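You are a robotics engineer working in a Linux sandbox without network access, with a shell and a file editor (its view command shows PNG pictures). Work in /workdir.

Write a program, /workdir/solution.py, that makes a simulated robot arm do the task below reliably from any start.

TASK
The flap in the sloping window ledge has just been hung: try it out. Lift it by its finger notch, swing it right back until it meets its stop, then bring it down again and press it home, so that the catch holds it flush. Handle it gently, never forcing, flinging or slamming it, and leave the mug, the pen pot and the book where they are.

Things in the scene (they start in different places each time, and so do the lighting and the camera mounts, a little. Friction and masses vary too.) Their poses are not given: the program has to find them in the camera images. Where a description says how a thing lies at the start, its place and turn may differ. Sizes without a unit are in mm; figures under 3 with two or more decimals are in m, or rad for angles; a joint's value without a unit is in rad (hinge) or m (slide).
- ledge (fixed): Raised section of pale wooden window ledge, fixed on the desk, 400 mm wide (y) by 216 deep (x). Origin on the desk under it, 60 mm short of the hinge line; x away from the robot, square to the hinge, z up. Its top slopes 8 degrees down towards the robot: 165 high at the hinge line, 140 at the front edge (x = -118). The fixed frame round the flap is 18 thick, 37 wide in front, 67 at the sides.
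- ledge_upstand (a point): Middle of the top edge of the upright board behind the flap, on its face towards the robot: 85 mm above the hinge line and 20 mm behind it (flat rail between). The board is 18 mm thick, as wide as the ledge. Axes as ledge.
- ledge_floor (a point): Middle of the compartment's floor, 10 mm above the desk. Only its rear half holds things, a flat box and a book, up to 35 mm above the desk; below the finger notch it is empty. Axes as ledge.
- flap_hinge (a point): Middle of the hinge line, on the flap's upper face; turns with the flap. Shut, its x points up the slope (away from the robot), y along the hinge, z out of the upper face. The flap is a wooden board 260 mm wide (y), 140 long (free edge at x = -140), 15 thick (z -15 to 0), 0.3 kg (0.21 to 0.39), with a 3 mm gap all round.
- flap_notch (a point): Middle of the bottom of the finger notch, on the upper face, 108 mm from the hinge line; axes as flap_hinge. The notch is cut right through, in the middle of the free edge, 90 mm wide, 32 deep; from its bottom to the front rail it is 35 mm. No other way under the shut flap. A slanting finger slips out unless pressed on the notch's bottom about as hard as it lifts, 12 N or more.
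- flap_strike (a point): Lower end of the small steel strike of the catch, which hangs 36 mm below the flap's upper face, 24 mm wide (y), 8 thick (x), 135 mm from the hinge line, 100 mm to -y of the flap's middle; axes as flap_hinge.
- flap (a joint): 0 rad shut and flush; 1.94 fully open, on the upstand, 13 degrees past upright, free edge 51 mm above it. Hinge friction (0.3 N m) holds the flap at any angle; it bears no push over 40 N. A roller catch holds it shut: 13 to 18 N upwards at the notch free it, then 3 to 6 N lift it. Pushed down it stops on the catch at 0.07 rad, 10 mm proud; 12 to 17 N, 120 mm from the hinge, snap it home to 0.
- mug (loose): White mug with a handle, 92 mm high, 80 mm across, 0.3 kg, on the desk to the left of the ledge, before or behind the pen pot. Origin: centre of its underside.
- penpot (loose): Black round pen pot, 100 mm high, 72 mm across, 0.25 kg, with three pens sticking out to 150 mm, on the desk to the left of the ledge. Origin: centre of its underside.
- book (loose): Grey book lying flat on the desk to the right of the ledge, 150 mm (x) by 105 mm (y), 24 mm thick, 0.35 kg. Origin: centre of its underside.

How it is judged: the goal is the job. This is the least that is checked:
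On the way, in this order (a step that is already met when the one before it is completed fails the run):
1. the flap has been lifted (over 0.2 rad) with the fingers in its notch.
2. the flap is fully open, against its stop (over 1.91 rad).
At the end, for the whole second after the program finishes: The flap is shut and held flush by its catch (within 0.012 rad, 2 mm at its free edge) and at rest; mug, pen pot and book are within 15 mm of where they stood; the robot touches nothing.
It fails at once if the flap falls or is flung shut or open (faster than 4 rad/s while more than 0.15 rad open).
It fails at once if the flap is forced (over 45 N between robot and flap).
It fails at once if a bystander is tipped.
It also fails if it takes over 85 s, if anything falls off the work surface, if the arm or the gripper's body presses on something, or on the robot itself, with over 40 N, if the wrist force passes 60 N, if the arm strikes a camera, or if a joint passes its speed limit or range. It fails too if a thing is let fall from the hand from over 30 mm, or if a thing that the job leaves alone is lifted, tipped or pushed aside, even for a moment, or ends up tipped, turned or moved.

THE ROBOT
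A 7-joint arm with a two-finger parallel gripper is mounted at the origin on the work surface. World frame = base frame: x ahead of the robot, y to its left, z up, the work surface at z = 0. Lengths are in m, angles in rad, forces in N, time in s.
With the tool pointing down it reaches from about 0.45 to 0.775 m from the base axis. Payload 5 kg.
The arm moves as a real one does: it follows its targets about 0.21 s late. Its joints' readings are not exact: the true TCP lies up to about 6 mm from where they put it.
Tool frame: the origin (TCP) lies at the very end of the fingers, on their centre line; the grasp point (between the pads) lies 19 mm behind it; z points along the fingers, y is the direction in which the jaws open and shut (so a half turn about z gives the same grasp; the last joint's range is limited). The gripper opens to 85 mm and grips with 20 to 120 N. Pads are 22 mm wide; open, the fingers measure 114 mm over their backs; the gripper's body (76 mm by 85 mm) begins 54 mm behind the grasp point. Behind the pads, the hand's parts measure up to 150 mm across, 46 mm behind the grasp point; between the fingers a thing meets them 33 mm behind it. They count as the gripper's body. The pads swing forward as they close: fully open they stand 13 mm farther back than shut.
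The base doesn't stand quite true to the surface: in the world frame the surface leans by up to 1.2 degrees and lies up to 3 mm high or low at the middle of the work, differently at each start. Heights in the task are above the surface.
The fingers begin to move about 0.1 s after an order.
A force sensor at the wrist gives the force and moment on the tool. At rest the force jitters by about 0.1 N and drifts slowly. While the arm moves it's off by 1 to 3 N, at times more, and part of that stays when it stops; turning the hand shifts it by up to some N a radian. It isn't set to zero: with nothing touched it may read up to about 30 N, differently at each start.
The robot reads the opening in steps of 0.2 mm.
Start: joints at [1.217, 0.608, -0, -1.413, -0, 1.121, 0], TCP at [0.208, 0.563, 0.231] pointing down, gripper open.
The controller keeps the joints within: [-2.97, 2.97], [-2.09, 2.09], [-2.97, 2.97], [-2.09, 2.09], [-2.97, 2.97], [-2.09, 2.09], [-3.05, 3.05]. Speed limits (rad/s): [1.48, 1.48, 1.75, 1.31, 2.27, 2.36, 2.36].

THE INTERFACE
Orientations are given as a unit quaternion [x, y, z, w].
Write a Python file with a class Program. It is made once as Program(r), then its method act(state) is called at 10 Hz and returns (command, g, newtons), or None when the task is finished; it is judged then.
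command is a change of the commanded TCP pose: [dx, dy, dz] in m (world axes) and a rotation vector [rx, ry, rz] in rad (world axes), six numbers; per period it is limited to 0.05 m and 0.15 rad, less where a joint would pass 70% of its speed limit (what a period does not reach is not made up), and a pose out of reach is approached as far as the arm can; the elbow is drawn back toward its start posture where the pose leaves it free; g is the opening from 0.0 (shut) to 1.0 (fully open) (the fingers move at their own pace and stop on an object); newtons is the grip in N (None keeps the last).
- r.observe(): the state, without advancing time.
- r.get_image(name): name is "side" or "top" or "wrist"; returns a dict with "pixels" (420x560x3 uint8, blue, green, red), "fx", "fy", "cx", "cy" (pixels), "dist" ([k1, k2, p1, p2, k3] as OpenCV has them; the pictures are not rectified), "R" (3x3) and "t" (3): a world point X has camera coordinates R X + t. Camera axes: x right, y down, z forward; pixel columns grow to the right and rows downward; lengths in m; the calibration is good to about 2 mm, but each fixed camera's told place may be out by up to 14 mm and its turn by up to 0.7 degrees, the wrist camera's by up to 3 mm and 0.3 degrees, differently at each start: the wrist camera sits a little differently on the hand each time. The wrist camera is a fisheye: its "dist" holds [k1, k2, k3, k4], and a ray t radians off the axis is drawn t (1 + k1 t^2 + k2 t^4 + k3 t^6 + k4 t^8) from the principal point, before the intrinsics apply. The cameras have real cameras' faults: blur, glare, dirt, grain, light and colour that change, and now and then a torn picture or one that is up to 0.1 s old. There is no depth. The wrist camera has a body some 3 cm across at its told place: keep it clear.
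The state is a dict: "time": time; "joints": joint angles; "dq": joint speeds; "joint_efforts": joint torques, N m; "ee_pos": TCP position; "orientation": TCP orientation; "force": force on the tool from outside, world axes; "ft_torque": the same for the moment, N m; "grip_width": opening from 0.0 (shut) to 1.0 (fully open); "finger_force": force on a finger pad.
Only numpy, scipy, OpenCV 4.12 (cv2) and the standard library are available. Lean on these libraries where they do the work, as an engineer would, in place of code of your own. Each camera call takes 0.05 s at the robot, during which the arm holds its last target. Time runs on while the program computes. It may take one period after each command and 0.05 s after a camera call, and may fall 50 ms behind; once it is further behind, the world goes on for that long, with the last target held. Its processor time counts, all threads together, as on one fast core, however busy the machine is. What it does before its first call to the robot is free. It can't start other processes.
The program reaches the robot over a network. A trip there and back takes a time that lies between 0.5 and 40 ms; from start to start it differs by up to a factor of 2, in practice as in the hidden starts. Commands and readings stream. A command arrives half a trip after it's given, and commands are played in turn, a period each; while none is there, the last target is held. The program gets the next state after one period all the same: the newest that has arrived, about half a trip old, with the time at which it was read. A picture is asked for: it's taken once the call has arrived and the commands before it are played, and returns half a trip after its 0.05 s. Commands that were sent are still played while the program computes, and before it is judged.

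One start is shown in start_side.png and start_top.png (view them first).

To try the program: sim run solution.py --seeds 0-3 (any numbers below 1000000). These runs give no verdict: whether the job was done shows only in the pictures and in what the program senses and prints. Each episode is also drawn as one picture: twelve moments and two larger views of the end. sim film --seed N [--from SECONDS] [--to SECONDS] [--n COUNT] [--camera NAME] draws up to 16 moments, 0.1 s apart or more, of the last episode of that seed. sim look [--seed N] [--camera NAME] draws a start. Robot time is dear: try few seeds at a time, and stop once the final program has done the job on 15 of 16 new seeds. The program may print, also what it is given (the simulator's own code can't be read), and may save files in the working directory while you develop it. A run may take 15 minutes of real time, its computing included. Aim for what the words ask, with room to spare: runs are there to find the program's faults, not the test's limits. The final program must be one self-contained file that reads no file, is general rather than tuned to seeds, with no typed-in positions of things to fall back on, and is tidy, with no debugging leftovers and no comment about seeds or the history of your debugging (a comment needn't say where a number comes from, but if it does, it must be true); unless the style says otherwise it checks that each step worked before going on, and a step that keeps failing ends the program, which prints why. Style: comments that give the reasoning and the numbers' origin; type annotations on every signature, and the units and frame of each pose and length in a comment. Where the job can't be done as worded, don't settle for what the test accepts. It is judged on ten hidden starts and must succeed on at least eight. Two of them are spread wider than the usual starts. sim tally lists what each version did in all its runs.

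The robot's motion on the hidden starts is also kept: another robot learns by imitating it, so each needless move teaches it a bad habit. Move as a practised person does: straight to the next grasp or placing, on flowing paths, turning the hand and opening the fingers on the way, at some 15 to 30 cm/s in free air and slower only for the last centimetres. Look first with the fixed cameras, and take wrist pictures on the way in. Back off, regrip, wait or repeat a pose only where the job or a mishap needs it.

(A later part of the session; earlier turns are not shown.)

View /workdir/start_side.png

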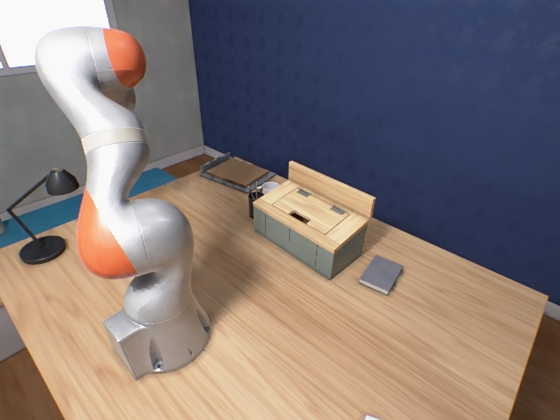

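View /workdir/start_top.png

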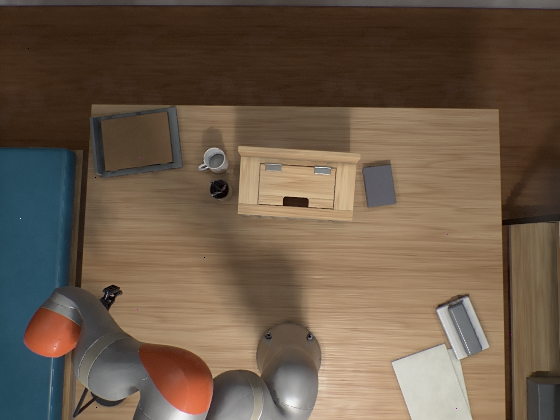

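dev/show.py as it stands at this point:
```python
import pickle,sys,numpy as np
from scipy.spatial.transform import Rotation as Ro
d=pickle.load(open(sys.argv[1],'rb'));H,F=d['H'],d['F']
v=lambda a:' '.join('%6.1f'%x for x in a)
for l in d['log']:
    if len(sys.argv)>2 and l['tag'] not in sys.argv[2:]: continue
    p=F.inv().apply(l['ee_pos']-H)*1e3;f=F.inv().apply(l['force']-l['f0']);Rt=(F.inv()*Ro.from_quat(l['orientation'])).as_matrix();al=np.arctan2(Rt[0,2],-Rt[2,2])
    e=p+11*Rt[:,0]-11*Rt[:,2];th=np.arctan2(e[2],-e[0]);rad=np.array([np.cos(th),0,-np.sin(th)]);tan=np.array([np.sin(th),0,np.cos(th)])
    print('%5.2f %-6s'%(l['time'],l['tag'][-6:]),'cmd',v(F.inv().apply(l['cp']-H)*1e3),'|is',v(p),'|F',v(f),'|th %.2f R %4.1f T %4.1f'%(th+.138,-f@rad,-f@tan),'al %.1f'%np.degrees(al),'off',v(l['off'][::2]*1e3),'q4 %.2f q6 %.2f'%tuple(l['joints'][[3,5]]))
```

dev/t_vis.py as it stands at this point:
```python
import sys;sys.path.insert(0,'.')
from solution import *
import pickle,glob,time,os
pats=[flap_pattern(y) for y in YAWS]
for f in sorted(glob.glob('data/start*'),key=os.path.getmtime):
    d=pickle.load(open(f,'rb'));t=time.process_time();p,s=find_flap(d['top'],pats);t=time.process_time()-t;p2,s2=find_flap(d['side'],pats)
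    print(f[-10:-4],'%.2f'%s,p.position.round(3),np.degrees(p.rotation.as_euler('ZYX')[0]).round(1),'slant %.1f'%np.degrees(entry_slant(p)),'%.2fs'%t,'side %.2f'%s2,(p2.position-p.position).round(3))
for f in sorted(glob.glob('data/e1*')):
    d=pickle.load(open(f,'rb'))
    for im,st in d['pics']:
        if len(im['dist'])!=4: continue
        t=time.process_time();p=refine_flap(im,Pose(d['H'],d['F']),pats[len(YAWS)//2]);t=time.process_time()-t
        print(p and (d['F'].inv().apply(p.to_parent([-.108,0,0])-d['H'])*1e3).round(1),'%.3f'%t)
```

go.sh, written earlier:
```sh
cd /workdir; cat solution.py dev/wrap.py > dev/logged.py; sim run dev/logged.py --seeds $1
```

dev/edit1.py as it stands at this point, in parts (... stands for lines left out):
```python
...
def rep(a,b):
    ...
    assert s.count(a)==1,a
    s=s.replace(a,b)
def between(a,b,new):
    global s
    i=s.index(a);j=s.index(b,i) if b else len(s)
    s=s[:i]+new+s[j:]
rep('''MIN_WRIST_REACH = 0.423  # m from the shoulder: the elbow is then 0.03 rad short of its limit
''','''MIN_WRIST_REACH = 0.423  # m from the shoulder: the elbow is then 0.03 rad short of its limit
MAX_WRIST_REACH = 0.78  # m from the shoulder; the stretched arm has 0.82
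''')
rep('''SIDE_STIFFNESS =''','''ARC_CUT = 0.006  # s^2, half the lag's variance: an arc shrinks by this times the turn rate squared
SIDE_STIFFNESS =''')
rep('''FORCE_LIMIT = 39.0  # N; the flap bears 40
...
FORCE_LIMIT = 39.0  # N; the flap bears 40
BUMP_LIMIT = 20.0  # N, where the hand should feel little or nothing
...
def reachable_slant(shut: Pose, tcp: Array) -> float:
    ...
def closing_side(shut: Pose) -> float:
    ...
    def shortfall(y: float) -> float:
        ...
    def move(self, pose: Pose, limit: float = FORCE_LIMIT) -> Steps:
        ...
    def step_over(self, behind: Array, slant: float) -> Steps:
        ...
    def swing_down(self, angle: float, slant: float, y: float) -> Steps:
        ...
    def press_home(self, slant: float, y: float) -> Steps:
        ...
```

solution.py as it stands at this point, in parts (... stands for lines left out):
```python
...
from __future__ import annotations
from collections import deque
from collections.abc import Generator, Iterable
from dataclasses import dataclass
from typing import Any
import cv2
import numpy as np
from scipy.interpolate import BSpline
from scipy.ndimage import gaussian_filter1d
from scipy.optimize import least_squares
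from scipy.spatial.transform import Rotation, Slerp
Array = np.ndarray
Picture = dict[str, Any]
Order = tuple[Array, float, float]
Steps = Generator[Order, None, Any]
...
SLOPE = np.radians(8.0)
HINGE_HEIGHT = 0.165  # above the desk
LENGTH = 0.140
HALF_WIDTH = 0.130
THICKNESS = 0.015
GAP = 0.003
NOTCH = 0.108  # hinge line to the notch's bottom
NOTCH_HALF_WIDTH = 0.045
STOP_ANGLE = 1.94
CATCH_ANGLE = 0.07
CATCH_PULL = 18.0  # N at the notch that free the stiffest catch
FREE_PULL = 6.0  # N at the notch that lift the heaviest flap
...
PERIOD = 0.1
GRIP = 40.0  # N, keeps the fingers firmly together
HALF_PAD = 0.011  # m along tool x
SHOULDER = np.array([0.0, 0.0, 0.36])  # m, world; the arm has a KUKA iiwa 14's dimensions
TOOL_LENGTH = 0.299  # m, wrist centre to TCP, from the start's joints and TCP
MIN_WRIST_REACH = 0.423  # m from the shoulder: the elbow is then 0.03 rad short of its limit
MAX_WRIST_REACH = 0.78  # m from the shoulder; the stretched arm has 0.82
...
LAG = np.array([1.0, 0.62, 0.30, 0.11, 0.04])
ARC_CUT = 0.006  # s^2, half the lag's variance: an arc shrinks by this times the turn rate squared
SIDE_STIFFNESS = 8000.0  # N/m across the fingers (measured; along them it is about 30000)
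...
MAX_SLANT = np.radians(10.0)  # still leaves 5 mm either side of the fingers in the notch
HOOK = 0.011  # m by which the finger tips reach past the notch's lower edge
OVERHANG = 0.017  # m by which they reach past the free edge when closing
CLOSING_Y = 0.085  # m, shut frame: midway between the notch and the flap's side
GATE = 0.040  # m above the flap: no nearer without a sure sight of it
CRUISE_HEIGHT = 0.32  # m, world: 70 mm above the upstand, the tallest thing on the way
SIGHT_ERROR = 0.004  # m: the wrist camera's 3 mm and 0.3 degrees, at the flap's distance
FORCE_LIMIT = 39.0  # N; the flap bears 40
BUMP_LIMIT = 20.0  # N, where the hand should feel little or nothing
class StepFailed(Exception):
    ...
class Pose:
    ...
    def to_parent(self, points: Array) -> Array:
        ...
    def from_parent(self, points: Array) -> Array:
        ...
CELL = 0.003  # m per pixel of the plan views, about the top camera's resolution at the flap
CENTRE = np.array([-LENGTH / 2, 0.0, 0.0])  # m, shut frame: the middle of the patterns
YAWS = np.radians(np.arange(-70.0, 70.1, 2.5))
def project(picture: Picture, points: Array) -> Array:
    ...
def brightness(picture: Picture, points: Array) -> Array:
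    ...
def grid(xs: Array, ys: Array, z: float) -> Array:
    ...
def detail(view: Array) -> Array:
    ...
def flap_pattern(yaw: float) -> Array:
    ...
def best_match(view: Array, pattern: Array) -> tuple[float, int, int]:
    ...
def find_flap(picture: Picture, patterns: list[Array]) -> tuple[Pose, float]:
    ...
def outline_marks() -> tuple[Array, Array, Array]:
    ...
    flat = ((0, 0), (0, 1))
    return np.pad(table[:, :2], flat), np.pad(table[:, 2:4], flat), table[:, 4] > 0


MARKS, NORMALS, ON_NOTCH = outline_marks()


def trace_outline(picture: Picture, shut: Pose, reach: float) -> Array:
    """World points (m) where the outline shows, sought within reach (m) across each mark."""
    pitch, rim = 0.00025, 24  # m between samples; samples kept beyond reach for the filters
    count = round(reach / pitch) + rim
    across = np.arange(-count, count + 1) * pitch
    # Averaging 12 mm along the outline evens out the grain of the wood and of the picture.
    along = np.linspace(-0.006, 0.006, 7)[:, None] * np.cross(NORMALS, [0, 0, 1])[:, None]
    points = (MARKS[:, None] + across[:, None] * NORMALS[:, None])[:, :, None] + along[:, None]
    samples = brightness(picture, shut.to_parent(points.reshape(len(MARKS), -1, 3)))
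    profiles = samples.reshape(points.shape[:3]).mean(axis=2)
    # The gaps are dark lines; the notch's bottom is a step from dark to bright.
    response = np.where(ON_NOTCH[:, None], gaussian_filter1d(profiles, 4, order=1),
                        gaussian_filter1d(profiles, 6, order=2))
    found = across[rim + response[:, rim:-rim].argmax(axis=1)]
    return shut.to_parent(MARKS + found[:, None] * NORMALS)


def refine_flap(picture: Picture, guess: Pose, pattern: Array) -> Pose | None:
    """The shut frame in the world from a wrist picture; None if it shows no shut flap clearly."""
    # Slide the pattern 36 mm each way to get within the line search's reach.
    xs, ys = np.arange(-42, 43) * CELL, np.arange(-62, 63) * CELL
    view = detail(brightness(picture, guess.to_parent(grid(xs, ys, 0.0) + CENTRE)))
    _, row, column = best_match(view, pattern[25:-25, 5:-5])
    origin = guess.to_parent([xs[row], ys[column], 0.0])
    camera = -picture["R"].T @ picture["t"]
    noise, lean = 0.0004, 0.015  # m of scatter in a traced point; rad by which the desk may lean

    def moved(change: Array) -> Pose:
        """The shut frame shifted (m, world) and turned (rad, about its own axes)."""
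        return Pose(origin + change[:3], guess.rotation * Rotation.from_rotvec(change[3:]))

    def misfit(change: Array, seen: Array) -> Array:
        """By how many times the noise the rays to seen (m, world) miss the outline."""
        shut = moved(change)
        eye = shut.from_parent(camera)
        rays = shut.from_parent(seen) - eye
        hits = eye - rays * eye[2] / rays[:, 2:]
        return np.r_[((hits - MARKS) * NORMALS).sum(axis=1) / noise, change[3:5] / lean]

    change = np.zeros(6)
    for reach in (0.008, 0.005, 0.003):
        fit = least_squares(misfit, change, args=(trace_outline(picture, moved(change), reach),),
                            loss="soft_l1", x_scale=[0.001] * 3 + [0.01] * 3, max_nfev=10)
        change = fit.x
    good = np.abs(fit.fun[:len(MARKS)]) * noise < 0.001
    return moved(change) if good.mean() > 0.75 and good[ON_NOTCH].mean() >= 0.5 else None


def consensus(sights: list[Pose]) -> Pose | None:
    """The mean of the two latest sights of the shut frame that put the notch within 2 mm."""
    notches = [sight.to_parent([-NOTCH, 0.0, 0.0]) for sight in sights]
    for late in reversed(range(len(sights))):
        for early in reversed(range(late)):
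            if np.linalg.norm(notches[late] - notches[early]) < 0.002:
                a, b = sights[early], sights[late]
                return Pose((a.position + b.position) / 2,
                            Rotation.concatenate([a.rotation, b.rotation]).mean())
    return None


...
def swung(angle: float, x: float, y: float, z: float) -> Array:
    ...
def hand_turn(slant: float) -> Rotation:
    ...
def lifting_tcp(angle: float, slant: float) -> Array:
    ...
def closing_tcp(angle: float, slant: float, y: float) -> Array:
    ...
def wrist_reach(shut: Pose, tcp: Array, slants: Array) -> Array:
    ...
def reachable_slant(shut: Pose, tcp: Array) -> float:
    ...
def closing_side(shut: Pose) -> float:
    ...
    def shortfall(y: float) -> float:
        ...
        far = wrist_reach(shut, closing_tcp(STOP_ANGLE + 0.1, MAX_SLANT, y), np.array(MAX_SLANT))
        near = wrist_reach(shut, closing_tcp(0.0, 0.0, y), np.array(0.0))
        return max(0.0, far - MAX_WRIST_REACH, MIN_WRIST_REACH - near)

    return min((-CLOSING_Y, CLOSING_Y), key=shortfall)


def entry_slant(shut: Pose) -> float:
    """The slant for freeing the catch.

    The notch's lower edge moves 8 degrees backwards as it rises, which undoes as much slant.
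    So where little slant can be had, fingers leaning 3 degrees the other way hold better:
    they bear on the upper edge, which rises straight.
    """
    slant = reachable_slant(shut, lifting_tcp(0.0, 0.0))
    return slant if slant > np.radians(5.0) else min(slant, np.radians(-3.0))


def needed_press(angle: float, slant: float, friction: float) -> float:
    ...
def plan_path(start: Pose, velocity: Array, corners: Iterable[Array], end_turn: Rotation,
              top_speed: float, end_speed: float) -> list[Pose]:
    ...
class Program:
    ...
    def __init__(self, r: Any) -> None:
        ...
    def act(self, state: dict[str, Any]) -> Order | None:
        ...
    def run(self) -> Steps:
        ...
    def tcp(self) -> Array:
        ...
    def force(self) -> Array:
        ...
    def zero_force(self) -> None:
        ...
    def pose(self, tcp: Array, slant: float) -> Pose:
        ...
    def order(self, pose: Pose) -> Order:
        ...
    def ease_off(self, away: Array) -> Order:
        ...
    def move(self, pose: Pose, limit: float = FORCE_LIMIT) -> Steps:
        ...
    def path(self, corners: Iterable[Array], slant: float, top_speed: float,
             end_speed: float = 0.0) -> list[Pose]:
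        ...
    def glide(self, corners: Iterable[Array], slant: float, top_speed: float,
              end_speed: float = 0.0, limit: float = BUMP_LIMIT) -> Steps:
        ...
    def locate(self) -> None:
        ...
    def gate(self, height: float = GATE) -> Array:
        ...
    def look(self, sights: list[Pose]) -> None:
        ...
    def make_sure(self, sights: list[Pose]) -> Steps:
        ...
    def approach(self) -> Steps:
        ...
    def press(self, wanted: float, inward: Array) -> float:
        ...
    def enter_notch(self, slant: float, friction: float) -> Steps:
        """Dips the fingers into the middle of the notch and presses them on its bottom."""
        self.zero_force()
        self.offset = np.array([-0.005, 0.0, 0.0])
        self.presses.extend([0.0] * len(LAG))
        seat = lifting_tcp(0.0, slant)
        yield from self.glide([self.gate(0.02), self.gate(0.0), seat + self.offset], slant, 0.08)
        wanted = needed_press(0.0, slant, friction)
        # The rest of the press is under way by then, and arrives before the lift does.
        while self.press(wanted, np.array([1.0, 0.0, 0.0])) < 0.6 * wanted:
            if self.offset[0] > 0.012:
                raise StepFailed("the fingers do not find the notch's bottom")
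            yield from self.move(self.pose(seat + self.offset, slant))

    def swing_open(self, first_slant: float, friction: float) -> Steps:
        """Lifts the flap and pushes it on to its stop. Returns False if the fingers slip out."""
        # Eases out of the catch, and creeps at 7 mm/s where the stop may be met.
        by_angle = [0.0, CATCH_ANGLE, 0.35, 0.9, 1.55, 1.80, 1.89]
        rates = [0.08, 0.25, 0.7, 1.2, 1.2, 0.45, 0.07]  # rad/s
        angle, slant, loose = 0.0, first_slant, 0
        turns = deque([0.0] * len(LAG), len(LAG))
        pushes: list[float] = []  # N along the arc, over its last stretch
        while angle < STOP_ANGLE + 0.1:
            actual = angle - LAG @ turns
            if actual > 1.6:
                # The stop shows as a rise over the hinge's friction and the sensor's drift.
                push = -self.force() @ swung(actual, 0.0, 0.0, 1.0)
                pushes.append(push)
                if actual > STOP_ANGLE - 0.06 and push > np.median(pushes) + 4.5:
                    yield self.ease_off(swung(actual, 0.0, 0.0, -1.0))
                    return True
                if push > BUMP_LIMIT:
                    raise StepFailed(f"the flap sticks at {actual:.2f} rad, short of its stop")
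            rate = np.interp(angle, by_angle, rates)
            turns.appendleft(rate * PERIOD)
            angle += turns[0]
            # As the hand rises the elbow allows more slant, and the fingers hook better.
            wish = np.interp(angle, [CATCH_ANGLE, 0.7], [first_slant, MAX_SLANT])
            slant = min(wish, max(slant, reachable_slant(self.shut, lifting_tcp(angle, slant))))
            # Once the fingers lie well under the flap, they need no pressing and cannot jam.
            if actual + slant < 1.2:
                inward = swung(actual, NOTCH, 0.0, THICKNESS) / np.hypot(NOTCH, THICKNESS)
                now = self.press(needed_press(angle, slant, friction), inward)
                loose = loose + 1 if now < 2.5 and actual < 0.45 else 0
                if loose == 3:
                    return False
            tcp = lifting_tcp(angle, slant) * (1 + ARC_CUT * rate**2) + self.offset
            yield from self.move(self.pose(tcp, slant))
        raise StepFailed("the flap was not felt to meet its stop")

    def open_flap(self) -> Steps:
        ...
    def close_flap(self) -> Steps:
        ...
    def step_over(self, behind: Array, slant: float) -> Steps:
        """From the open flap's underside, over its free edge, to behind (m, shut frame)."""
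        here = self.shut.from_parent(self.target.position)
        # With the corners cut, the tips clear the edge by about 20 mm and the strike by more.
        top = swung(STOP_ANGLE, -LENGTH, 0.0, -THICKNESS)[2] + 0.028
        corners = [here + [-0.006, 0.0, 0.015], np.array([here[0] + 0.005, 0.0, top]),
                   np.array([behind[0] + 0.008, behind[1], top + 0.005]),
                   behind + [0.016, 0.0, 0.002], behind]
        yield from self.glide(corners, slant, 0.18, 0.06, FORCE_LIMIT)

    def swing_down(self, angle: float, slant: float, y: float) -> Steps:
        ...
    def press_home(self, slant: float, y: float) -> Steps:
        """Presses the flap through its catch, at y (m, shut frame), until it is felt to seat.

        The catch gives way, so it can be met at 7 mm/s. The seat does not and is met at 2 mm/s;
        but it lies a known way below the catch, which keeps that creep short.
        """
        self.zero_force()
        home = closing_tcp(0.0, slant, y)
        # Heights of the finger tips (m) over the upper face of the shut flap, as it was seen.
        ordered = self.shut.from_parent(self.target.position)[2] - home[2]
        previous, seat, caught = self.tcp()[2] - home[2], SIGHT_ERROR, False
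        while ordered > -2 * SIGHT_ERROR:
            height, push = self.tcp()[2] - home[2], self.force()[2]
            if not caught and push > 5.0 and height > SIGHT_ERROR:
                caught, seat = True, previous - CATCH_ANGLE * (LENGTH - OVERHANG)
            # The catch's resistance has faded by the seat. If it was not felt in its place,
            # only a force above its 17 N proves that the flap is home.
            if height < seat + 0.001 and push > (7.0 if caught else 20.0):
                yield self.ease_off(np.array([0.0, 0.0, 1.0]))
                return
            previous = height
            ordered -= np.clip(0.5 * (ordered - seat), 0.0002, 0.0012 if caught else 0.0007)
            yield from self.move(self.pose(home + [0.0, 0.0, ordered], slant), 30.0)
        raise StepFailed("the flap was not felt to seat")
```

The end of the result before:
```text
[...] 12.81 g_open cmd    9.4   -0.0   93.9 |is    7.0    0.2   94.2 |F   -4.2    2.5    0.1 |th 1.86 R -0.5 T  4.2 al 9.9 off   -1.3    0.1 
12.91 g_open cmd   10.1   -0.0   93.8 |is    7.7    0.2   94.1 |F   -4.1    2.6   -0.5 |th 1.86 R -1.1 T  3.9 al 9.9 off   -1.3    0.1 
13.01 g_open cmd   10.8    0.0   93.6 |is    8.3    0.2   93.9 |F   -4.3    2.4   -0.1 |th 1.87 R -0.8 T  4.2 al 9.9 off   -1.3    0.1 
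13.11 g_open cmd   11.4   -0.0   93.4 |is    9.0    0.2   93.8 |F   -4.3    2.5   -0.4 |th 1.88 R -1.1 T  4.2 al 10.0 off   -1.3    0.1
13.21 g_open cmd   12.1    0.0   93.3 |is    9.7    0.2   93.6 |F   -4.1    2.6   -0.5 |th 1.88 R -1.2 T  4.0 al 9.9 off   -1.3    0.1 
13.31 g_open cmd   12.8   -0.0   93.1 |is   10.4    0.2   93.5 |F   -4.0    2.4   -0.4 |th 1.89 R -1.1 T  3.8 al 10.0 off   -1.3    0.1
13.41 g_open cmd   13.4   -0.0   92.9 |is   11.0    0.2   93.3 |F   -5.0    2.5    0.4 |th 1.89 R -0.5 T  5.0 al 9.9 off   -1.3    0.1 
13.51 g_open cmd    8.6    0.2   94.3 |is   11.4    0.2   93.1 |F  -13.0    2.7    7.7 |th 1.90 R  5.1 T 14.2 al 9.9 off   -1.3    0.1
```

```bash
cd /workdir; cat > dev/summ.py <<'E'
import pickle,sys,glob,os,numpy as np
sys.path.insert(0,'.')
import solution as S
from scipy.spatial.transform import Rotation as Ro
fs=sorted(glob.glob('data/r_*'),key=os.path.getmtime)[-int(sys.argv[1]):]
pats=[S.flap_pattern(y) for y in S.YAWS]
for f in fs:
    d=pickle.load(open(f,'rb'));H,F,L=d['H'],d['F'],d['log']
    p=np.array([F.inv().apply(l['ee_pos']-H) for l in L]);Fo=np.array([F.inv().apply(l['force']-l['f0']) for l in L]);tag=np.array([l['tag'] for l in L])
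    Rt=(F.inv()*Ro.from_quat([l['orientation'] for l in L])).as_matrix();al=np.arctan2(Rt[:,0,2],-Rt[:,2,2])
    n=H+F.apply([-.108,0,0]);o='%s r %.3f psi %3.0f'%(f[7:13],np.hypot(*n[:2]),np.degrees(F.as_euler('ZYX')[0]-np.arctan2(n[1],n[0])))
    if d['pics']: o+=' top %.2f'%S.find_flap(d['pics'][0][1],pats)[1]
    o+=' sights '+''.join('x' if s[1] is None else '%d'%min(9,round(1e3*np.linalg.norm(s[1][0]+Ro.from_quat(s[1][1]).apply([-.108,0,0])-n))) for s in d['sh'])
    try:
        so=np.where(tag=='swing_open')[0];i=so[0]
        o+=' al %4.1f dx %4.1f'%(np.degrees(al[i]),1e3*(p[i,0]-S.lifting_tcp(0,al[i])[0]))
        k=i+np.argmin(Fo[i:i+8,2]);o+=' lift %4.1f/%4.1f'%(-Fo[k,2],-Fo[k,0])
        j=so[-1];A=np.linspace(1.7,2.1,81);x=np.array([S.lifting_tcp(a,al[j])[0] for a in A]);o+=' stop %.3f'%np.interp(p[j,0]-L[j]['off'][0],x,A)
        ph=np.where(tag=='press_home')[0];h=p[:,2]-S.closing_tcp(0,al[ph[-1]],0)[2];c=ph[np.argmax(Fo[ph,2]>5)]
        o+=' catch %4.1f (%2.0fN) seat %4.1f travel %.1f y %3.0f'%(1e3*h[c],Fo[c:c+4,2].max(),1e3*h[ph[-1]],1e3*(h[c-1]-h[ph[-1]]),1e3*p[c,1])
    except Exception as e: o+=' ERR'
    N=np.linalg.norm(Fo,axis=1)
    o+=' | '+' '.join('%2.0f'%N[tag==t].max() if (tag==t).any() else '--' for t in('approach','enter_notch','swing_open','step_over','swing_down','press_home','close_flap'))
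    q=np.array([l['joints'] for l in L]);o+=' | q4 %.2f..%.2f q6 %.2f t %.1f'%(q[:,3].min(),q[:,3].max(),q[:,5].min(),L[-1]['time'])
    print(o)
E
python3 dev/summ.py 6; python3 dev/show.py data/r_460520.pkl swing_down press_home close_flap | tail -42| cut -c1-90
```

```text
791bdf r 0.465 psi  -9 top 0.68 sights 211 al -3.3 dx  2.3 lift 14.0/20.3 stop 1.963 catch  8.0 (11N) seat -0.7 travel 9.1 y  85 |  3 23 27 19  7 24 26 | q4 -2.06..-1.41 q6 0.47 t 19.9
bc5f84 r 0.511 psi  33 top 0.64 sights 311 al  9.9 dx -0.7 lift 15.0/13.7 stop 1.980 catch  5.0 (12N) seat -4.2 travel 9.4 y -85 |  3 17 26 22 12 28 30 | q4 -2.07..-1.33 q6 0.41 t 21.7
eb3b8d r 0.492 psi  -0 top 0.70 sights 52000 al -3.3 dx -2.2 lift  8.7/ 8.4 stop 1.967 catch  9.1 (10N) seat  1.0 travel 8.7 y -85 |  4 12 29 24  8 10 10 | q4 -2.06..-1.41 q6 0.42 t 19.7
460520 r 0.596 psi   7 top 0.67 sights 21000 al  9.7 dx -0.9 lift  8.7/ 6.5 stop 1.948 catch  8.4 (10N) seat  0.3 travel 8.7 y -85 |  3 16 26 16  8 11 10 | q4 -1.84..-0.99 q6 0.42 t 20.7
5cc850 r 0.590 psi -43 top 0.71 sights 21000 al  9.8 dx  0.6 lift 11.3/ 8.0 stop 1.971 catch  5.5 (11N) seat -2.9 travel 9.0 y -85 |  5  8 23 20 10 11  8 | q4 -1.93..-1.33 q6 0.52 t 22.3
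c067bb r 0.534 psi -20 top 0.74 sights 51000 al  9.7 dx  0.2 lift 10.0/ 6.2 stop 1.979 catch  4.3 (10N) seat -4.4 travel 8.8 y -85 |  6 14 25 16  9 11 10 | q4 -2.04..-1.37 q6 0.39 t 22.4
16.50 g_down cmd  -21.3  -85.0  120.6 |is   26.3  -85.2  124.4 |F    2.6   -0.2    4.0 |th
16.60 g_down cmd  -35.2  -85.0  116.0 |is   12.0  -85.2  124.5 |F    2.0   -2.0    2.9 |th
16.70 g_down cmd  -48.6  -85.0  109.6 |is   -3.1  -85.3  123.2 |F    2.2   -1.0    2.2 |th
16.80 g_down cmd  -61.0  -85.0  101.7 |is  -17.9  -85.3  120.3 |F    1.1   -0.6    3.4 |th
16.90 g_down cmd  -72.5  -85.0   92.4 |is  -32.1  -85.3  115.7 |F    0.5   -0.4    3.5 |th
17.00 g_down cmd  -82.7  -85.0   81.8 |is  -45.5  -85.3  109.6 |F    0.1   -0.6    2.8 |th
17.10 g_down cmd  -91.6  -85.0   70.0 |is  -58.0  -85.3  101.9 |F   -0.4   -0.9    2.2 |th
17.20 g_down cmd  -99.0  -85.0   57.3 |is  -69.5  -85.2   92.8 |F    0.0   -0.5    3.1 |th
17.30 g_down cmd -104.1  -85.0   45.8 |is  -79.9  -85.2   82.4 |F   -1.1    0.2    2.2 |th
17.40 g_down cmd -107.2  -85.0   36.4 |is  -88.9  -85.2   70.9 |F   -0.7   -1.2    1.6 |th
17.50 g_down cmd -109.2  -85.0   28.9 |is  -96.2  -85.1   59.2 |F   -0.5   -0.5    1.5 |th
17.60 g_down cmd -110.4  -85.0   22.9 |is -101.7  -85.2   48.3 |F    0.2   -1.0    0.5 |th
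17.70 g_down cmd -111.0  -85.0   18.7 |is -105.4  -85.1   38.9 |F    0.7   -0.1    0.2 |th
17.80 g_down cmd -111.4  -85.0   16.0 |is -107.9  -85.1   31.1 |F    0.2   -0.4    1.0 |th
17.90 g_down cmd -111.5  -85.0   14.2 |is -109.5  -85.1   25.0 |F   -0.1    0.4   -0.1 |th
18.00 s_home cmd -112.2  -85.0   13.5 |is -110.5  -85.0   20.4 |F    0.0    0.0    0.0 |th
18.10 s_home cmd -112.2  -85.0   12.8 |is -111.0  -85.0   17.3 |F   -0.0   -0.7    0.5 |th
18.20 s_home cmd -112.2  -85.0   12.1 |is -111.5  -85.0   15.3 |F    0.0   -0.6    0.4 |th
18.30 s_home cmd -112.2  -85.0   11.4 |is -111.8  -85.0   14.0 |F   -0.6   -0.7   -0.0 |th
18.40 s_home cmd -112.2  -85.0   10.7 |is -112.0  -85.0   13.1 |F   -0.1   -0.5    0.6 |th
18.50 s_home cmd -112.2  -85.0   10.0 |is -112.0  -85.0   12.3 |F   -0.3   -0.3    0.6 |th
18.60 s_home cmd -112.2  -85.0    9.3 |is -112.1  -85.1   11.6 |F   -0.5   -0.3    0.5 |th
18.70 s_home cmd -112.2  -85.0    8.6 |is -112.1  -85.0   10.9 |F   -1.3   -0.2    3.4 |th
18.80 s_home cmd -112.2  -85.0    7.4 |is -112.0  -85.1   10.3 |F   -3.5    0.2    9.9 |th
18.90 s_home cmd -112.2  -85.0    6.2 |is -112.1  -85.1    9.6 |F   -4.1   -0.0    9.9 |th
19.00 s_home cmd -112.2  -85.0    5.0 |is -112.1  -85.1    8.7 |F   -3.8    0.1    8.9 |th
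19.10 s_home cmd -112.2  -85.0    3.8 |is -112.1  -85.1    7.7 |F   -3.4   -0.3    7.1 |th
19.20 s_home cmd -112.2  -85.0    3.0 |is -112.2  -85.0    6.5 |F   -3.2   -0.4    4.9 |th
19.30 s_home cmd -112.2  -85.0    2.6 |is -112.2  -85.0    5.2 |F   -2.3   -0.6    2.4 |th
19.40 s_home cmd -112.2  -85.0    2.4 |is -112.2  -85.0    4.1 |F   -1.2   -0.2    0.8 |th
19.50 s_home cmd -112.2  -85.0    2.2 |is -112.2  -85.0    3.4 |F   -0.6   -0.1    0.3 |th
19.60 s_home cmd -112.2  -85.0    2.0 |is -112.2  -85.0    2.9 |F   -0.7   -0.1    0.3 |th
19.70 s_home cmd -112.2  -85.0    1.8 |is -112.1  -85.0    2.5 |F   -0.8   -0.4    0.1 |th
19.80 s_home cmd -112.2  -85.0    1.6 |is -112.1  -85.0    2.4 |F   -1.5    0.4    3.5 |th
19.90 s_home cmd -112.1  -85.0    5.2 |is -112.1  -85.0    2.2 |F   -2.7    0.7    7.4 |th
20.00 e_flap cmd -112.1  -85.0   14.5 |is -112.1  -85.0    2.1 |F   -3.4    0.9    9.1 |th
20.10 e_flap cmd -112.1  -85.0   27.7 |is -112.2  -85.0    3.1 |F   -0.6    0.1   -0.8 |th
20.20 e_flap cmd -112.1  -85.0   37.9 |is -112.2  -85.0    7.5 |F   -0.3   -0.3   -0.3 |th
20.30 e_flap cmd -112.2  -85.0   45.2 |is -112.1  -85.1   15.8 |F   -0.7   -0.8    0.1 |th
20.40 e_flap cmd -112.2  -85.0   49.5 |is -112.0  -85.1   25.9 |F    0.1   -0.2    0.2 |th
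20.50 e_flap cmd -112.2  -85.0   50.9 |is -112.0  -85.1   35.2 |F   -1.1   -0.5    1.1 |th
20.60 e_flap cmd -112.2  -85.0   51.9 |is -112.0  -85.1   42.4 |F   -0.6   -0.5    0.8 |th
```

```bash
cd /workdir; cat > dev/edit2.py <<'E'
exec(open('dev/edit1.py').read().split("rep('''MIN_WRIST")[0])
rep('''        self.offset = np.array([-0.005, 0.0, 0.0])
''','''        width = (2 * HALF_PAD + THICKNESS * abs(np.sin(slant))) / np.cos(slant)  # m taken up
        self.offset = np.array([-(LENGTH + GAP - NOTCH - width) / 2, 0.0, 0.0])
''')
rep("actual > STOP_ANGLE - 0.06 and","actual > STOP_ANGLE - 0.08 and")
rep("push > 5.0 and height > SIGHT_ERROR:","push > 5.0 and height > SIGHT_ERROR / 2:")
rep("while ordered > -2 * SIGHT_ERROR:","while ordered > -2.5 * SIGHT_ERROR:")
open('solution.py','w').write(s)
E
python3 dev/edit2.py
cat > dev/mock.py <<'E'
import sys;sys.path.insert(0,'.')
import solution as S,numpy as np
from solution import *
pats=[];S.flap_pattern=lambda y:None
AX=[(0,0,1),(0,1,0),(0,0,1),(0,-1,0),(0,0,1),(0,1,0),(0,0,1)];LN=[.36,0,.42,0,.4,0,.2993]
def fk(q):
    R=np.eye(3);p=np.zeros(3);o=[];z=[]
    for a,l,x in zip(AX,LN,q):
        o.append(p.copy());z.append(R@a);R=R@cv2.Rodrigues(np.array(a,float)*x)[0];p=p+R[:,2]*l
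    o=np.array(o);z=np.array(z);return p,R,np.vstack([np.cross(z,p-o).T,z.T])
Q0=np.array([1.217,.608,0,-1.413,0,1.121,0]);VL=np.array([1.48,1.48,1.75,1.31,2.27,2.36,2.36])
p0,R0,_=fk(Q0);TOOL=Rotation.from_matrix(R0).inv()*Rotation.from_quat([.8205,.5716,0,0])
class M(Program):
    def locate(s): s.shut=Pose(s.true.position+s.err,s.true.rotation)
    def look(s,si): si.append(s.true);s.shut=s.true
    def force(s):
        t=s.tag();p=s.tcp()
        if t=='enter_notch': return np.array([-8000*max(0,s.offset[0]),0,0]) if p[2]<-.02 else np.zeros(3)
        if t=='swing_open':
            a=np.arctan2(p[2]+.026,-p[0])
            return np.array([-10.,0,0]) if p[0]>.012+s.offset[0] else -swung(a,1,0,0)*(needed_press(a,0,.8) if a<1.2 else 0)
        if t=='press_home': return np.array([0,0,10. if .006<p[2]<.01 or p[2]<0 else 0])
        return np.zeros(3)
    def press(s,w,i): return super().press(w,i) if s.tag()=='enter_notch' else 10
    def tag(s):
        f=sys._getframe()
        while f and f.f_code.co_name not in('enter_notch','swing_open','press_home','approach','step_over','swing_down','close_flap'): f=f.f_back
        s.last=f.f_code.co_name if f else '';return s.last
rng=np.random.default_rng(0);rows=[]
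for n in range(150):
    r=rng.choice([.43,.45,.47,.5,.55,.6,.63]);az=rng.uniform(-.55,.55);psi=rng.uniform(-.9,.9)
    F=Rotation.from_euler('ZY',[az+psi,-SLOPE]);H=np.r_[r*np.cos(az),r*np.sin(az),.15]+F.apply([.108,0,0])
    m=M(None);m.true=Pose(H,F);m.err=np.r_[rng.uniform(-.02,.02,2),0]
    q=Q0.copy();pos=p0.copy();hist=[np.zeros(3)]*5;D=[];V=[];T=[];Q=[];clr=9
    while True:
        o=m.act(dict(ee_pos=pos-LAG@np.array(hist),orientation=(Rotation.from_matrix(R0)*TOOL).as_quat(),force=np.zeros(3)))
        if o is None:break
        pos=pos+o[0][:3];hist=[o[0][:3]]+hist[:-1];Rt=m.target.rotation
        D.append(np.linalg.norm(pos-Rt.apply([0,0,.2993])-SHOULDER));T.append(m.last);q1=q.copy()
        for i in range(3):
            p,R,J=fk(q);e=np.r_[pos-p,(Rt*(Rotation.from_matrix(R)*TOOL).inv()).as_rotvec()];Jp=J.T@np.linalg.inv(J@J.T+1e-5*np.eye(6))
            q=q+Jp@e+(np.eye(7)-Jp@J)@(Q0-q)*.02
        V.append(abs(q-q1)/.1/VL);Q.append(q)
        if m.last=='approach':
            l=Rotation.from_euler('z',az+psi).inv().apply(pos-H);dx=max(0,abs(l[0]-.029)-.009);dy=max(0,abs(l[1])-.2)
            clr=min(clr,np.sqrt(dx**2+dy**2+max(0,l[2]-.085)**2))
    D=np.array(D);V=np.array(V);Q=np.array(Q)
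    rows.append((r,np.degrees(az),np.degrees(psi),D.min(),T[D.argmin()],D.max(),V.max(),T[V.max(1).argmax()],V.max(0).argmax()+1,abs(Q[:,6]).max(),clr,np.degrees(entry_slant(m.true))))
fm='r %.2f az %3.0f psi %3.0f Dmin %.4f %-11s Dmax %.3f v %.2f %-11s j%d q7 %.2f clr %.3f al %.1f'
for name,key in(('Dmin',lambda x:x[3]),('Dmax',lambda x:-x[5]),('v',lambda x:-x[6]),('q7',lambda x:-x[9]),('clr',lambda x:x[10])):
    print(name)
    for x in sorted(rows,key=key)[:(8 if name in('Dmin','v') else 3)]:print(fm%x)
E
python3 dev/mock.py
```

```text
Dmin
r 0.43 az -12 psi   1 Dmin 0.4144 enter_notch Dmax 0.623 v 0.46 step_over   j4 q7 0.54 clr 0.150 al -7.2
r 0.43 az   4 psi  -2 Dmin 0.4144 enter_notch Dmax 0.623 v 0.46 step_over   j4 q7 0.24 clr 0.143 al -7.2
r 0.43 az  18 psi  -3 Dmin 0.4144 enter_notch Dmax 0.623 v 0.46 step_over   j4 q7 0.17 clr 0.150 al -7.2
r 0.43 az -17 psi   6 Dmin 0.4145 enter_notch Dmax 0.623 v 0.46 step_over   j4 q7 0.67 clr 0.150 al -7.2
r 0.43 az  29 psi   6 Dmin 0.4145 enter_notch Dmax 0.623 v 0.46 step_over   j4 q7 0.52 clr 0.100 al -7.2
r 0.43 az  12 psi   9 Dmin 0.4146 enter_notch Dmax 0.623 v 0.46 step_over   j4 q7 0.64 clr 0.127 al -7.2
r 0.43 az  29 psi  11 Dmin 0.4146 enter_notch Dmax 0.623 v 0.46 step_over   j4 q7 0.62 clr 0.087 al -7.1
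r 0.43 az  20 psi  19 Dmin 0.4150 enter_notch Dmax 0.623 v 0.45 step_over   j4 q7 0.85 clr 0.079 al -7.1
Dmax
r 0.63 az  11 psi  47 Dmin 0.5663 enter_notch Dmax 0.776 v 0.73 step_over   j4 q7 1.27 clr 0.070 al 10.0
r 0.63 az   4 psi  50 Dmin 0.5708 enter_notch Dmax 0.776 v 0.73 step_over   j4 q7 1.34 clr 0.070 al 10.0
r 0.63 az  -2 psi  43 Dmin 0.5592 enter_notch Dmax 0.775 v 0.72 step_over   j4 q7 1.23 clr 0.078 al 10.0
v
r 0.63 az   4 psi  50 Dmin 0.5708 enter_notch Dmax 0.776 v 0.73 step_over   j4 q7 1.34 clr 0.070 al 10.0
r 0.63 az  11 psi  47 Dmin 0.5663 enter_notch Dmax 0.776 v 0.73 step_over   j4 q7 1.27 clr 0.070 al 10.0
r 0.63 az  -2 psi  43 Dmin 0.5592 enter_notch Dmax 0.775 v 0.72 step_over   j4 q7 1.23 clr 0.078 al 10.0
r 0.63 az   3 psi  32 Dmin 0.5451 enter_notch Dmax 0.772 v 0.68 step_over   j4 q7 1.02 clr 0.112 al 10.0
r 0.63 az -23 psi  23 Dmin 0.5357 enter_notch Dmax 0.767 v 0.63 step_over   j4 q7 0.94 clr 0.148 al 10.0
r 0.60 az  20 psi  51 Dmin 0.5432 enter_notch Dmax 0.747 v 0.63 step_over   j4 q7 1.36 clr 0.070 al 10.0
r 0.63 az  29 psi  22 Dmin 0.5352 enter_notch Dmax 0.766 v 0.62 step_over   j4 q7 0.77 clr 0.130 al 10.0
r 0.63 az -29 psi  22 Dmin 0.5348 enter_notch Dmax 0.766 v 0.62 step_over   j4 q7 0.94 clr 0.150 al 10.0
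q7
r 0.45 az -16 psi  45 Dmin 0.4244 swing_open  Dmax 0.623 v 0.44 step_over   j4 q7 1.58 clr 0.068 al -3.0
r 0.50 az -21 psi  40 Dmin 0.4276 enter_notch Dmax 0.652 v 0.47 step_over   j4 q7 1.53 clr 0.074 al 10.0
r 0.47 az  -3 psi  46 Dmin 0.4203 enter_notch Dmax 0.625 v 0.45 step_over   j4 q7 1.52 clr 0.069 al 5.8
clr
r 0.45 az -16 psi  45 Dmin 0.4244 swing_open  Dmax 0.623 v 0.44 step_over   j4 q7 1.58 clr 0.068 al -3.0
r 0.47 az  30 psi  28 Dmin 0.4248 swing_open  Dmax 0.623 v 0.42 step_over   j4 q7 1.14 clr 0.069 al -3.0
r 0.47 az  -3 psi  46 Dmin 0.4203 enter_notch Dmax 0.625 v 0.45 step_over   j4 q7 1.52 clr 0.069 al 5.8
```

```bash
cd /workdir; cat > dev/edit3.py <<'E'
exec(open('dev/edit1.py').read().split("rep('''MIN_WRIST")[0])
rep('''        width = (2 * HALF_PAD + THICKNESS * abs(np.sin(slant))) / np.cos(slant)  # m taken up
        self.offset = np.array([-(LENGTH + GAP - NOTCH - width) / 2, 0.0, 0.0])
''','''        self.offset = entry_offset(slant)
''')
rep('''def entry_slant(''','''def entry_offset(slant: float) -> Array:
    """The shift (m, shut frame) that takes the fingers from the notch's bottom to its middle."""
    width = (2 * HALF_PAD + THICKNESS * abs(np.sin(slant))) / np.cos(slant)
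    return np.array([-(LENGTH + GAP - NOTCH - width) / 2, 0.0, 0.0])


def entry_slant(''')
rep("reachable_slant(shut, lifting_tcp(0.0, 0.0))","reachable_slant(shut, lifting_tcp(0.0, 0.0) + entry_offset(0.0))")
rep("slant, 0.18, 0.06, FORCE_LIMIT","slant, 0.15, 0.06, FORCE_LIMIT")
open('solution.py','w').write(s)
E
python3 dev/edit3.py; python3 dev/mock.py | sed -n '1,3p;14,16p'; bash dev/go.sh 100-107 | grep -v drawn; python3 dev/summ.py 8
```

```text
Dmin
r 0.43 az -12 psi   1 Dmin 0.4206 enter_notch Dmax 0.623 v 0.38 step_over   j4 q7 0.54 clr 0.150 al -8.4
r 0.43 az   4 psi  -2 Dmin 0.4206 enter_notch Dmax 0.623 v 0.38 step_over   j4 q7 0.24 clr 0.143 al -8.4
v
r 0.63 az   4 psi  50 Dmin 0.5708 enter_notch Dmax 0.776 v 0.60 step_over   j4 q7 1.34 clr 0.070 al 10.0
r 0.63 az  11 psi  47 Dmin 0.5663 enter_notch Dmax 0.776 v 0.60 step_over   j4 q7 1.27 clr 0.070 al 10.0
seed 100: ran (18.48 s, 0.31 s of it while the program computed)
  peaks (forces smoothed over 0.04 s; joint_speed as a share of its limit): {'wrist_N': 23.39, 'joint_speed': 0.42}
  printed:
    734341
seed 101: ran (18.89 s, 0.33 s of it while the program computed)
  peaks (forces smoothed over 0.04 s; joint_speed as a share of its limit): {'wrist_N': 26.85, 'joint_speed': 0.38}
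  printed:
    eeb8ca
seed 102: ran (17.46 s)
  peaks (forces smoothed over 0.04 s; joint_speed as a share of its limit): {'wrist_N': 24.6, 'joint_speed': 0.41}
  printed:
    0740a1
seed 103: ran (18.77 s, 0.22 s of it while the program computed)
  peaks (forces smoothed over 0.04 s; joint_speed as a share of its limit): {'wrist_N': 24.62, 'joint_speed': 0.43}
  printed:
    d95008
seed 104: ran (18.23 s, 0.05 s of it while the program computed)
  peaks (forces smoothed over 0.04 s; joint_speed as a share of its limit): {'wrist_N': 22.53, 'joint_speed': 0.38}
  printed:
    177f9c
seed 105: ran (17.57 s, 0.12 s of it while the program computed)
  peaks (forces smoothed over 0.04 s; joint_speed as a share of its limit): {'wrist_N': 24.24, 'joint_speed': 0.41}
  printed:
    d5a66a
seed 106: ran (18.92 s, 0.05 s of it while the program computed)
  peaks (forces smoothed over 0.04 s; joint_speed as a share of its limit): {'wrist_N': 26.04, 'joint_speed': 0.42}
  printed:
    66b6f7
seed 107: ran (18.0 s, 0.14 s of it while the program computed)
  peaks (forces smoothed over 0.04 s; joint_speed as a share of its limit): {'wrist_N': 24.61, 'joint_speed': 0.4}
  printed:
    74d5b5
8 run
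0740a1 r 0.565 psi   3 top 0.70 sights 311 al  9.9 dx -1.4 lift 14.6/12.9 stop 1.951 catch  8.4 (10N) seat  0.3 travel 8.7 y -85 |  2  9 25 21  8 11 10 | q4 -1.96..-1.18 q6 0.35 t 16.1
eeb8ca r 0.525 psi  -0 top 0.69 sights 200 al  8.5 dx  1.2 lift 14.9/14.3 stop 1.970 catch  6.1 (10N) seat -2.7 travel 9.5 y -85 |  5 16 28 18 10 11 11 | q4 -2.06..-1.37 q6 0.32 t 17.6
734341 r 0.566 psi   6 top 0.70 sights 300 al  9.9 dx  1.2 lift 14.9/12.6 stop 1.969 catch  6.2 (10N) seat -2.4 travel 9.3 y -85 |  3 10 25 21 11 12 10 | q4 -1.93..-1.13 q6 0.38 t 17.2
d95008 r 0.586 psi  -3 top 0.61 sights 311 al  9.8 dx  1.4 lift 15.3/12.3 stop 1.962 catch  6.9 (10N) seat -1.6 travel 9.1 y -85 |  4 12 25 18 10 11  9 | q4 -1.89..-1.13 q6 0.37 t 17.5
66b6f7 r 0.592 psi -11 top 0.63 sights 411 al  9.8 dx -0.2 lift 14.4/12.7 stop 1.969 catch  6.2 (10N) seat -2.4 travel 9.2 y -85 |  4 14 26 17  9 11 11 | q4 -1.87..-1.15 q6 0.39 t 17.6
d5a66a r 0.564 psi -12 top 0.65 sights 211 al  9.9 dx -0.7 lift 14.0/13.1 stop 1.968 catch  6.2 (11N) seat -2.1 travel 8.9 y -85 |  4 10 25 20  9 12  9 | q4 -1.93..-1.23 q6 0.39 t 16.3
74d5b5 r 0.563 psi  19 top 0.69 sights 211 al  9.9 dx -0.7 lift 14.4/14.8 stop 1.962 catch  7.7 (10N) seat -0.4 travel 8.6 y -85 |  3 11 24 16  8 10  9 | q4 -1.93..-1.10 q6 0.42 t 16.7
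177f9c r 0.584 psi -30 top 0.70 sights 500 al  9.9 dx  1.6 lift 15.5/15.0 stop 1.971 catch  5.6 (11N) seat -2.8 travel 9.0 y -85 |  4  7 22 20  9 12 12 | q4 -1.93..-1.26 q6 0.47 t 16.9
```

```bash
cd /workdir; sim film --seed 101 --from 5 --to 17.6 --n 16 --camera wrist
cat > dev/stress.py <<'E'
import sys;sys.path.insert(0,'.')
import pickle,glob,numpy as np,cv2
src=open('solution.py').read().replace("    return moved(change) if good.mean() > 0.","    return moved(change),good.mean(),good[ON_NOTCH].mean()\n    return moved(change) if good.mean() > 0.")
import types;S=types.ModuleType('S');sys.modules['S']=S;exec(src,S.__dict__)
from scipy.spatial.transform import Rotation as Ro
pat=S.flap_pattern(0.);rng=np.random.default_rng(0);R={}
for f in glob.glob('data/r_*'):
    d=pickle.load(open(f,'rb'));T=S.Pose(d['H'],d['F']);n=T.to_parent([-.108,0,0])
    for name,im in [p for p in d['pics'] if p[0]=='wrist'][1:3]:
        for kind in('clean','offset','noise','blur','glare','dirt','wrong'):
            p=im['pixels'].astype('f4');g=S.Pose(T.position+np.r_[rng.uniform(-.01,.01,2),0],T.rotation)
            yy,xx=np.mgrid[:420,:560];blob=np.exp(-((xx-rng.uniform(200,360))**2+(yy-rng.uniform(130,230))**2)/2/35**2)[...,None]
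            if kind=='offset': g=S.Pose(T.position+rng.uniform(-.025,.025,3)*[1,1,.5],T.rotation*Ro.from_euler('z',rng.uniform(-.05,.05)))
            if kind=='noise': p=p*.4+rng.normal(0,7,p.shape)
            if kind=='blur': p=cv2.GaussianBlur(p,(0,0),1.5)+rng.normal(0,3,p.shape)
            if kind=='glare': p=p+260*blob
            if kind=='dirt': w=np.clip(1.6*blob,0,1);p=p*(1-w)+w*90+rng.normal(0,3,p.shape)
            if kind=='wrong': g=S.Pose(T.to_parent([rng.choice([-.09,.07]),rng.uniform(-.1,.1),0]),T.rotation)
            P,a,b=S.refine_flap(dict(im,pixels=np.clip(p,0,255).astype('u1')),g,pat)
            R.setdefault(kind,[]).append((a,b,1e3*np.linalg.norm(P.to_parent([-.108,0,0])-n)))
for k,v in R.items():
    v=np.array(v);o='%-6s inl min/med/max %.2f %.2f %.2f'%(k,v[:,0].min(),np.median(v[:,0]),v[:,0].max())
    for t in(.75,.65):
        ok=(v[:,0]>t)&(v[:,1]>=.5);o+=' | >%.2f: %d/%d maxerr %.1f'%(t,ok.sum(),len(v),v[ok,2].max() if ok.any() else 0)
    print(o)
E
python3 dev/stress.py; ls -t pics | head -2
```

```text
picture: /workdir/pics/part_2_101.png
clean  inl min/med/max 0.92 0.97 1.00 | >0.75: 28/28 maxerr 1.6 | >0.65: 28/28 maxerr 1.6
offset inl min/med/max 0.68 0.97 1.00 | >0.75: 26/28 maxerr 17.4 | >0.65: 28/28 maxerr 17.4
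noise  inl min/med/max 0.92 0.97 1.00 | >0.75: 28/28 maxerr 1.5 | >0.65: 28/28 maxerr 1.5
blur   inl min/med/max 0.82 0.95 1.00 | >0.75: 28/28 maxerr 1.8 | >0.65: 28/28 maxerr 1.8
glare  inl min/med/max 0.55 0.78 0.95 | >0.75: 13/28 maxerr 19.3 | >0.65: 21/28 maxerr 19.3
dirt   inl min/med/max 0.79 0.89 1.00 | >0.75: 28/28 maxerr 9.0 | >0.65: 28/28 maxerr 9.0
wrong  inl min/med/max 0.37 0.54 0.84 | >0.75: 3/28 maxerr 78.7 | >0.65: 5/28 maxerr 80.0
part_2_101.png
film_34_107.png
```

View /workdir/pics/part_2_101.png

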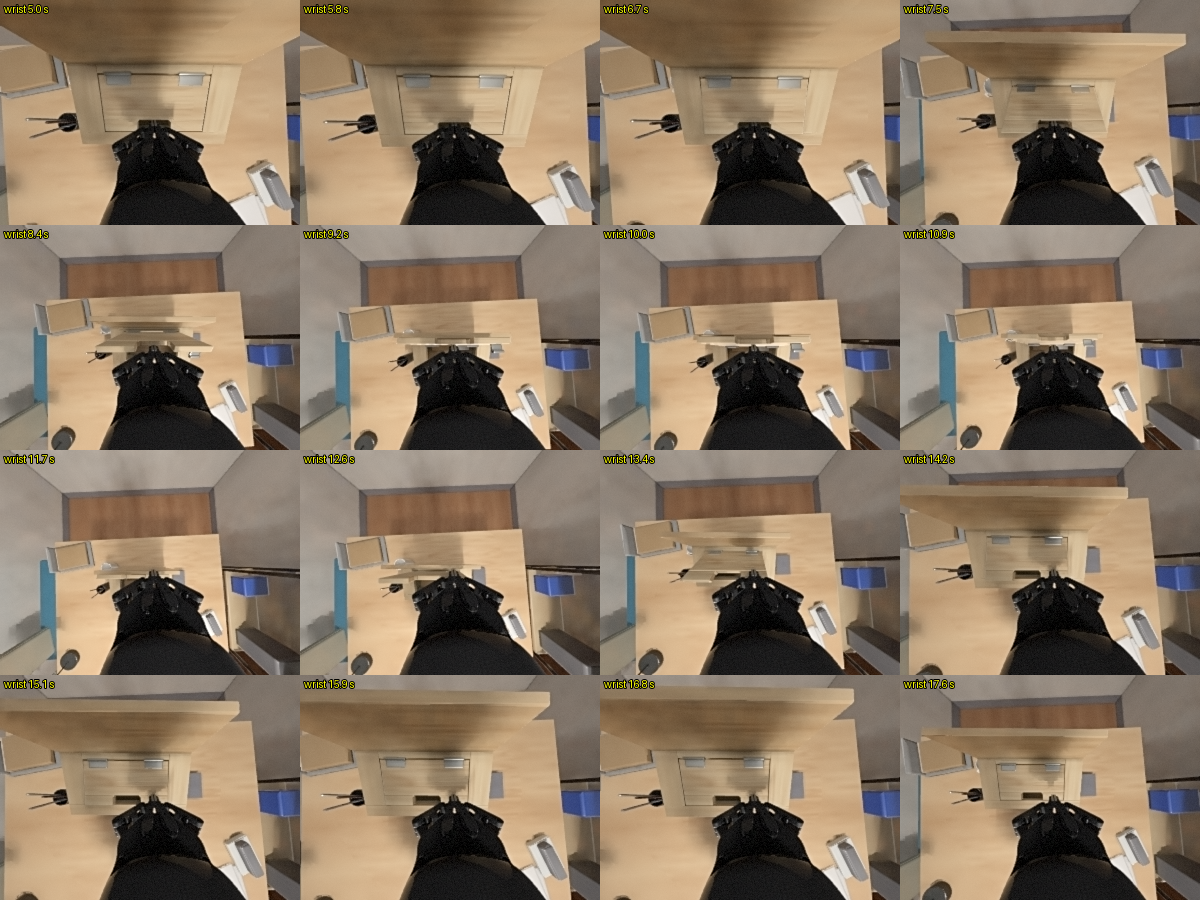

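```bash
cd /workdir; cp solution.py dev/v1.py; cat > dev/edit4.py <<'E'
exec(open('dev/edit1.py').read().split("rep('''MIN_WRIST")[0])
rep('''def trace_outline(picture: Picture, shut: Pose, reach: float) -> Array:
    """World points (m) where the outline shows, sought within reach (m) across each mark."""''','''def trace_outline(picture: Picture, shut: Pose, reach: float) -> tuple[Array, Array]:
    """World points (m) where the outline shows within reach (m) of each mark; which are clear."""''')
between('''    found = across[rim''','def refine_flap','''    response = response[:, rim:-rim]
    found, strength = across[rim + response.argmax(axis=1)], response.max(axis=1)
    # Where glare or dirt hides the outline, grain is found instead; it is much fainter.
    usual = np.where(ON_NOTCH, *(np.percentile(strength[kind], 80) for kind in (ON_NOTCH, ~ON_NOTCH)))
    return shut.to_parent(MARKS + found[:, None] * NORMALS), strength > 0.3 * usual


''')
between('''    def misfit(''','def consensus','''    def misfit(change: Array, seen: Array, clear: Array) -> Array:
        """By how many times the noise the clear rays to seen (m, world) miss the outline."""
        shut = moved(change)
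        eye = shut.from_parent(camera)
        rays = shut.from_parent(seen) - eye
        hits = eye - rays * eye[2] / rays[:, 2:]
        misses = ((hits - MARKS) * NORMALS).sum(axis=1) * clear
        return np.r_[misses / noise, change[3:5] / lean]

    change = np.zeros(6)
    for reach in (0.014, 0.007, 0.004):
        seen, clear = trace_outline(picture, moved(change), reach)
        fit = least_squares(misfit, change, args=(seen, clear), loss="soft_l1",
                            x_scale=[0.001] * 3 + [0.01] * 3, max_nfev=10)
        change = fit.x
    good = clear & (np.abs(fit.fun[:len(MARKS)]) * noise < 0.001)
    parts = (ON_NOTCH, NORMALS[:, 1] > 0, NORMALS[:, 1] < 0, MARKS[:, 0] < -LENGTH)
    sound = (good.mean() > 0.6 and min(good[part].mean() for part in parts) > 0.3
             and np.linalg.norm(change[3:5]) < 4 * lean)
    return moved(change) if sound else None


''')
open('solution.py','w').write(s)
E
python3 dev/edit4.py
python3 - <<'E'
s=open('dev/stress.py').read()
s=s.replace('''.replace("    return moved(change) if good.mean() > 0.","    return moved(change),good.mean(),good[ON_NOTCH].mean()\\n    return moved(change) if good.mean() > 0.")''','''.replace("return moved(change) if sound else None","return moved(change),good.mean(),sound")''')
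s=s.replace("for t in(.75,.65)","for t in(.6,.7)").replace("[1:3]","[0:3]").replace("maxerr %.1f'%(t,ok.sum(),len(v),v[ok,2].max() if ok.any() else 0)","err %s'%(t,ok.sum(),len(v),np.sort(v[ok,2])[-4:].round(1))")
s=s.replace("            R.setdefault","            if kind=='clean': n=P.to_parent([-.108,0,0]);print('%.1f'%(1e3*np.linalg.norm(n-T.to_parent([-.108,0,0]))),end=' ')\n            R.setdefault").replace("for k,v in R","print()\nfor k,v in R")
open('dev/stress.py','w').write(s)
E
python3 dev/stress.py; python3 dev/t_vis.py | tail -16
```

```text
2.3 0.9 0.8 207.0 0.3 0.3 59.5 0.7 0.5 1.8 0.8 0.2 3.9 2.9 0.2 2.3 0.3 0.7 191.9 1.0 0.6 57.7 1.5 0.4 69.4 0.6 0.8 284.0 0.8 0.5 92.0 3.1 1.3 16.2 2.4 0.5 2.5 0.5 0.4 75.9 0.8 0.7 
clean  inl min/med/max 0.24 0.92 1.00 | >0.60: 25/42 err [0. 0. 0. 0.] | >0.70: 25/42 err [0. 0. 0. 0.]
offset inl min/med/max 0.13 0.92 1.00 | >0.60: 25/42 err [0.2 0.2 0.2 0.2] | >0.70: 25/42 err [0.2 0.2 0.2 0.2]
noise  inl min/med/max 0.26 0.92 1.00 | >0.60: 27/42 err [0.6 0.6 0.7 1. ] | >0.70: 27/42 err [0.6 0.6 0.7 1. ]
blur   inl min/med/max 0.32 0.92 1.00 | >0.60: 29/42 err [1.3 1.8 2.1 2.5] | >0.70: 28/42 err [1.3 1.8 2.1 2.5]
glare  inl min/med/max 0.18 0.63 0.87 | >0.60: 7/42 err [0.5 0.6 0.6 0.8] | >0.70: 7/42 err [0.5 0.6 0.6 0.8]
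dirt   inl min/med/max 0.29 0.70 0.89 | >0.60: 13/42 err [1.2 1.3 1.4 3. ] | >0.70: 11/42 err [1.  1.3 1.4 3. ]
wrong  inl min/med/max 0.18 0.43 0.68 | >0.60: 0/42 err [] | >0.70: 0/42 err []
None 0.082
[-117.2   -3.8   -2.1] 0.067
[-116.6   -3.4   -1.4] 0.065
[-116.3   -3.7   -1. ] 0.067
[-116.1   -3.8   -0.7] 0.070
[-116.    -4.    -0.6] 0.067
[-116.3   -4.5   -0.7] 0.070
[-117.    -6.1   -3.2] 0.072
None 0.084
None 0.077
None 0.075
[-102.5   10.8   -3.7] 0.069
[-102.6   10.4   -3.5] 0.068
[-102.7   10.4   -3.5] 0.066
[-103.1   10.3   -3.6] 0.065
[-103.4   10.2   -4.9] 0.064
```

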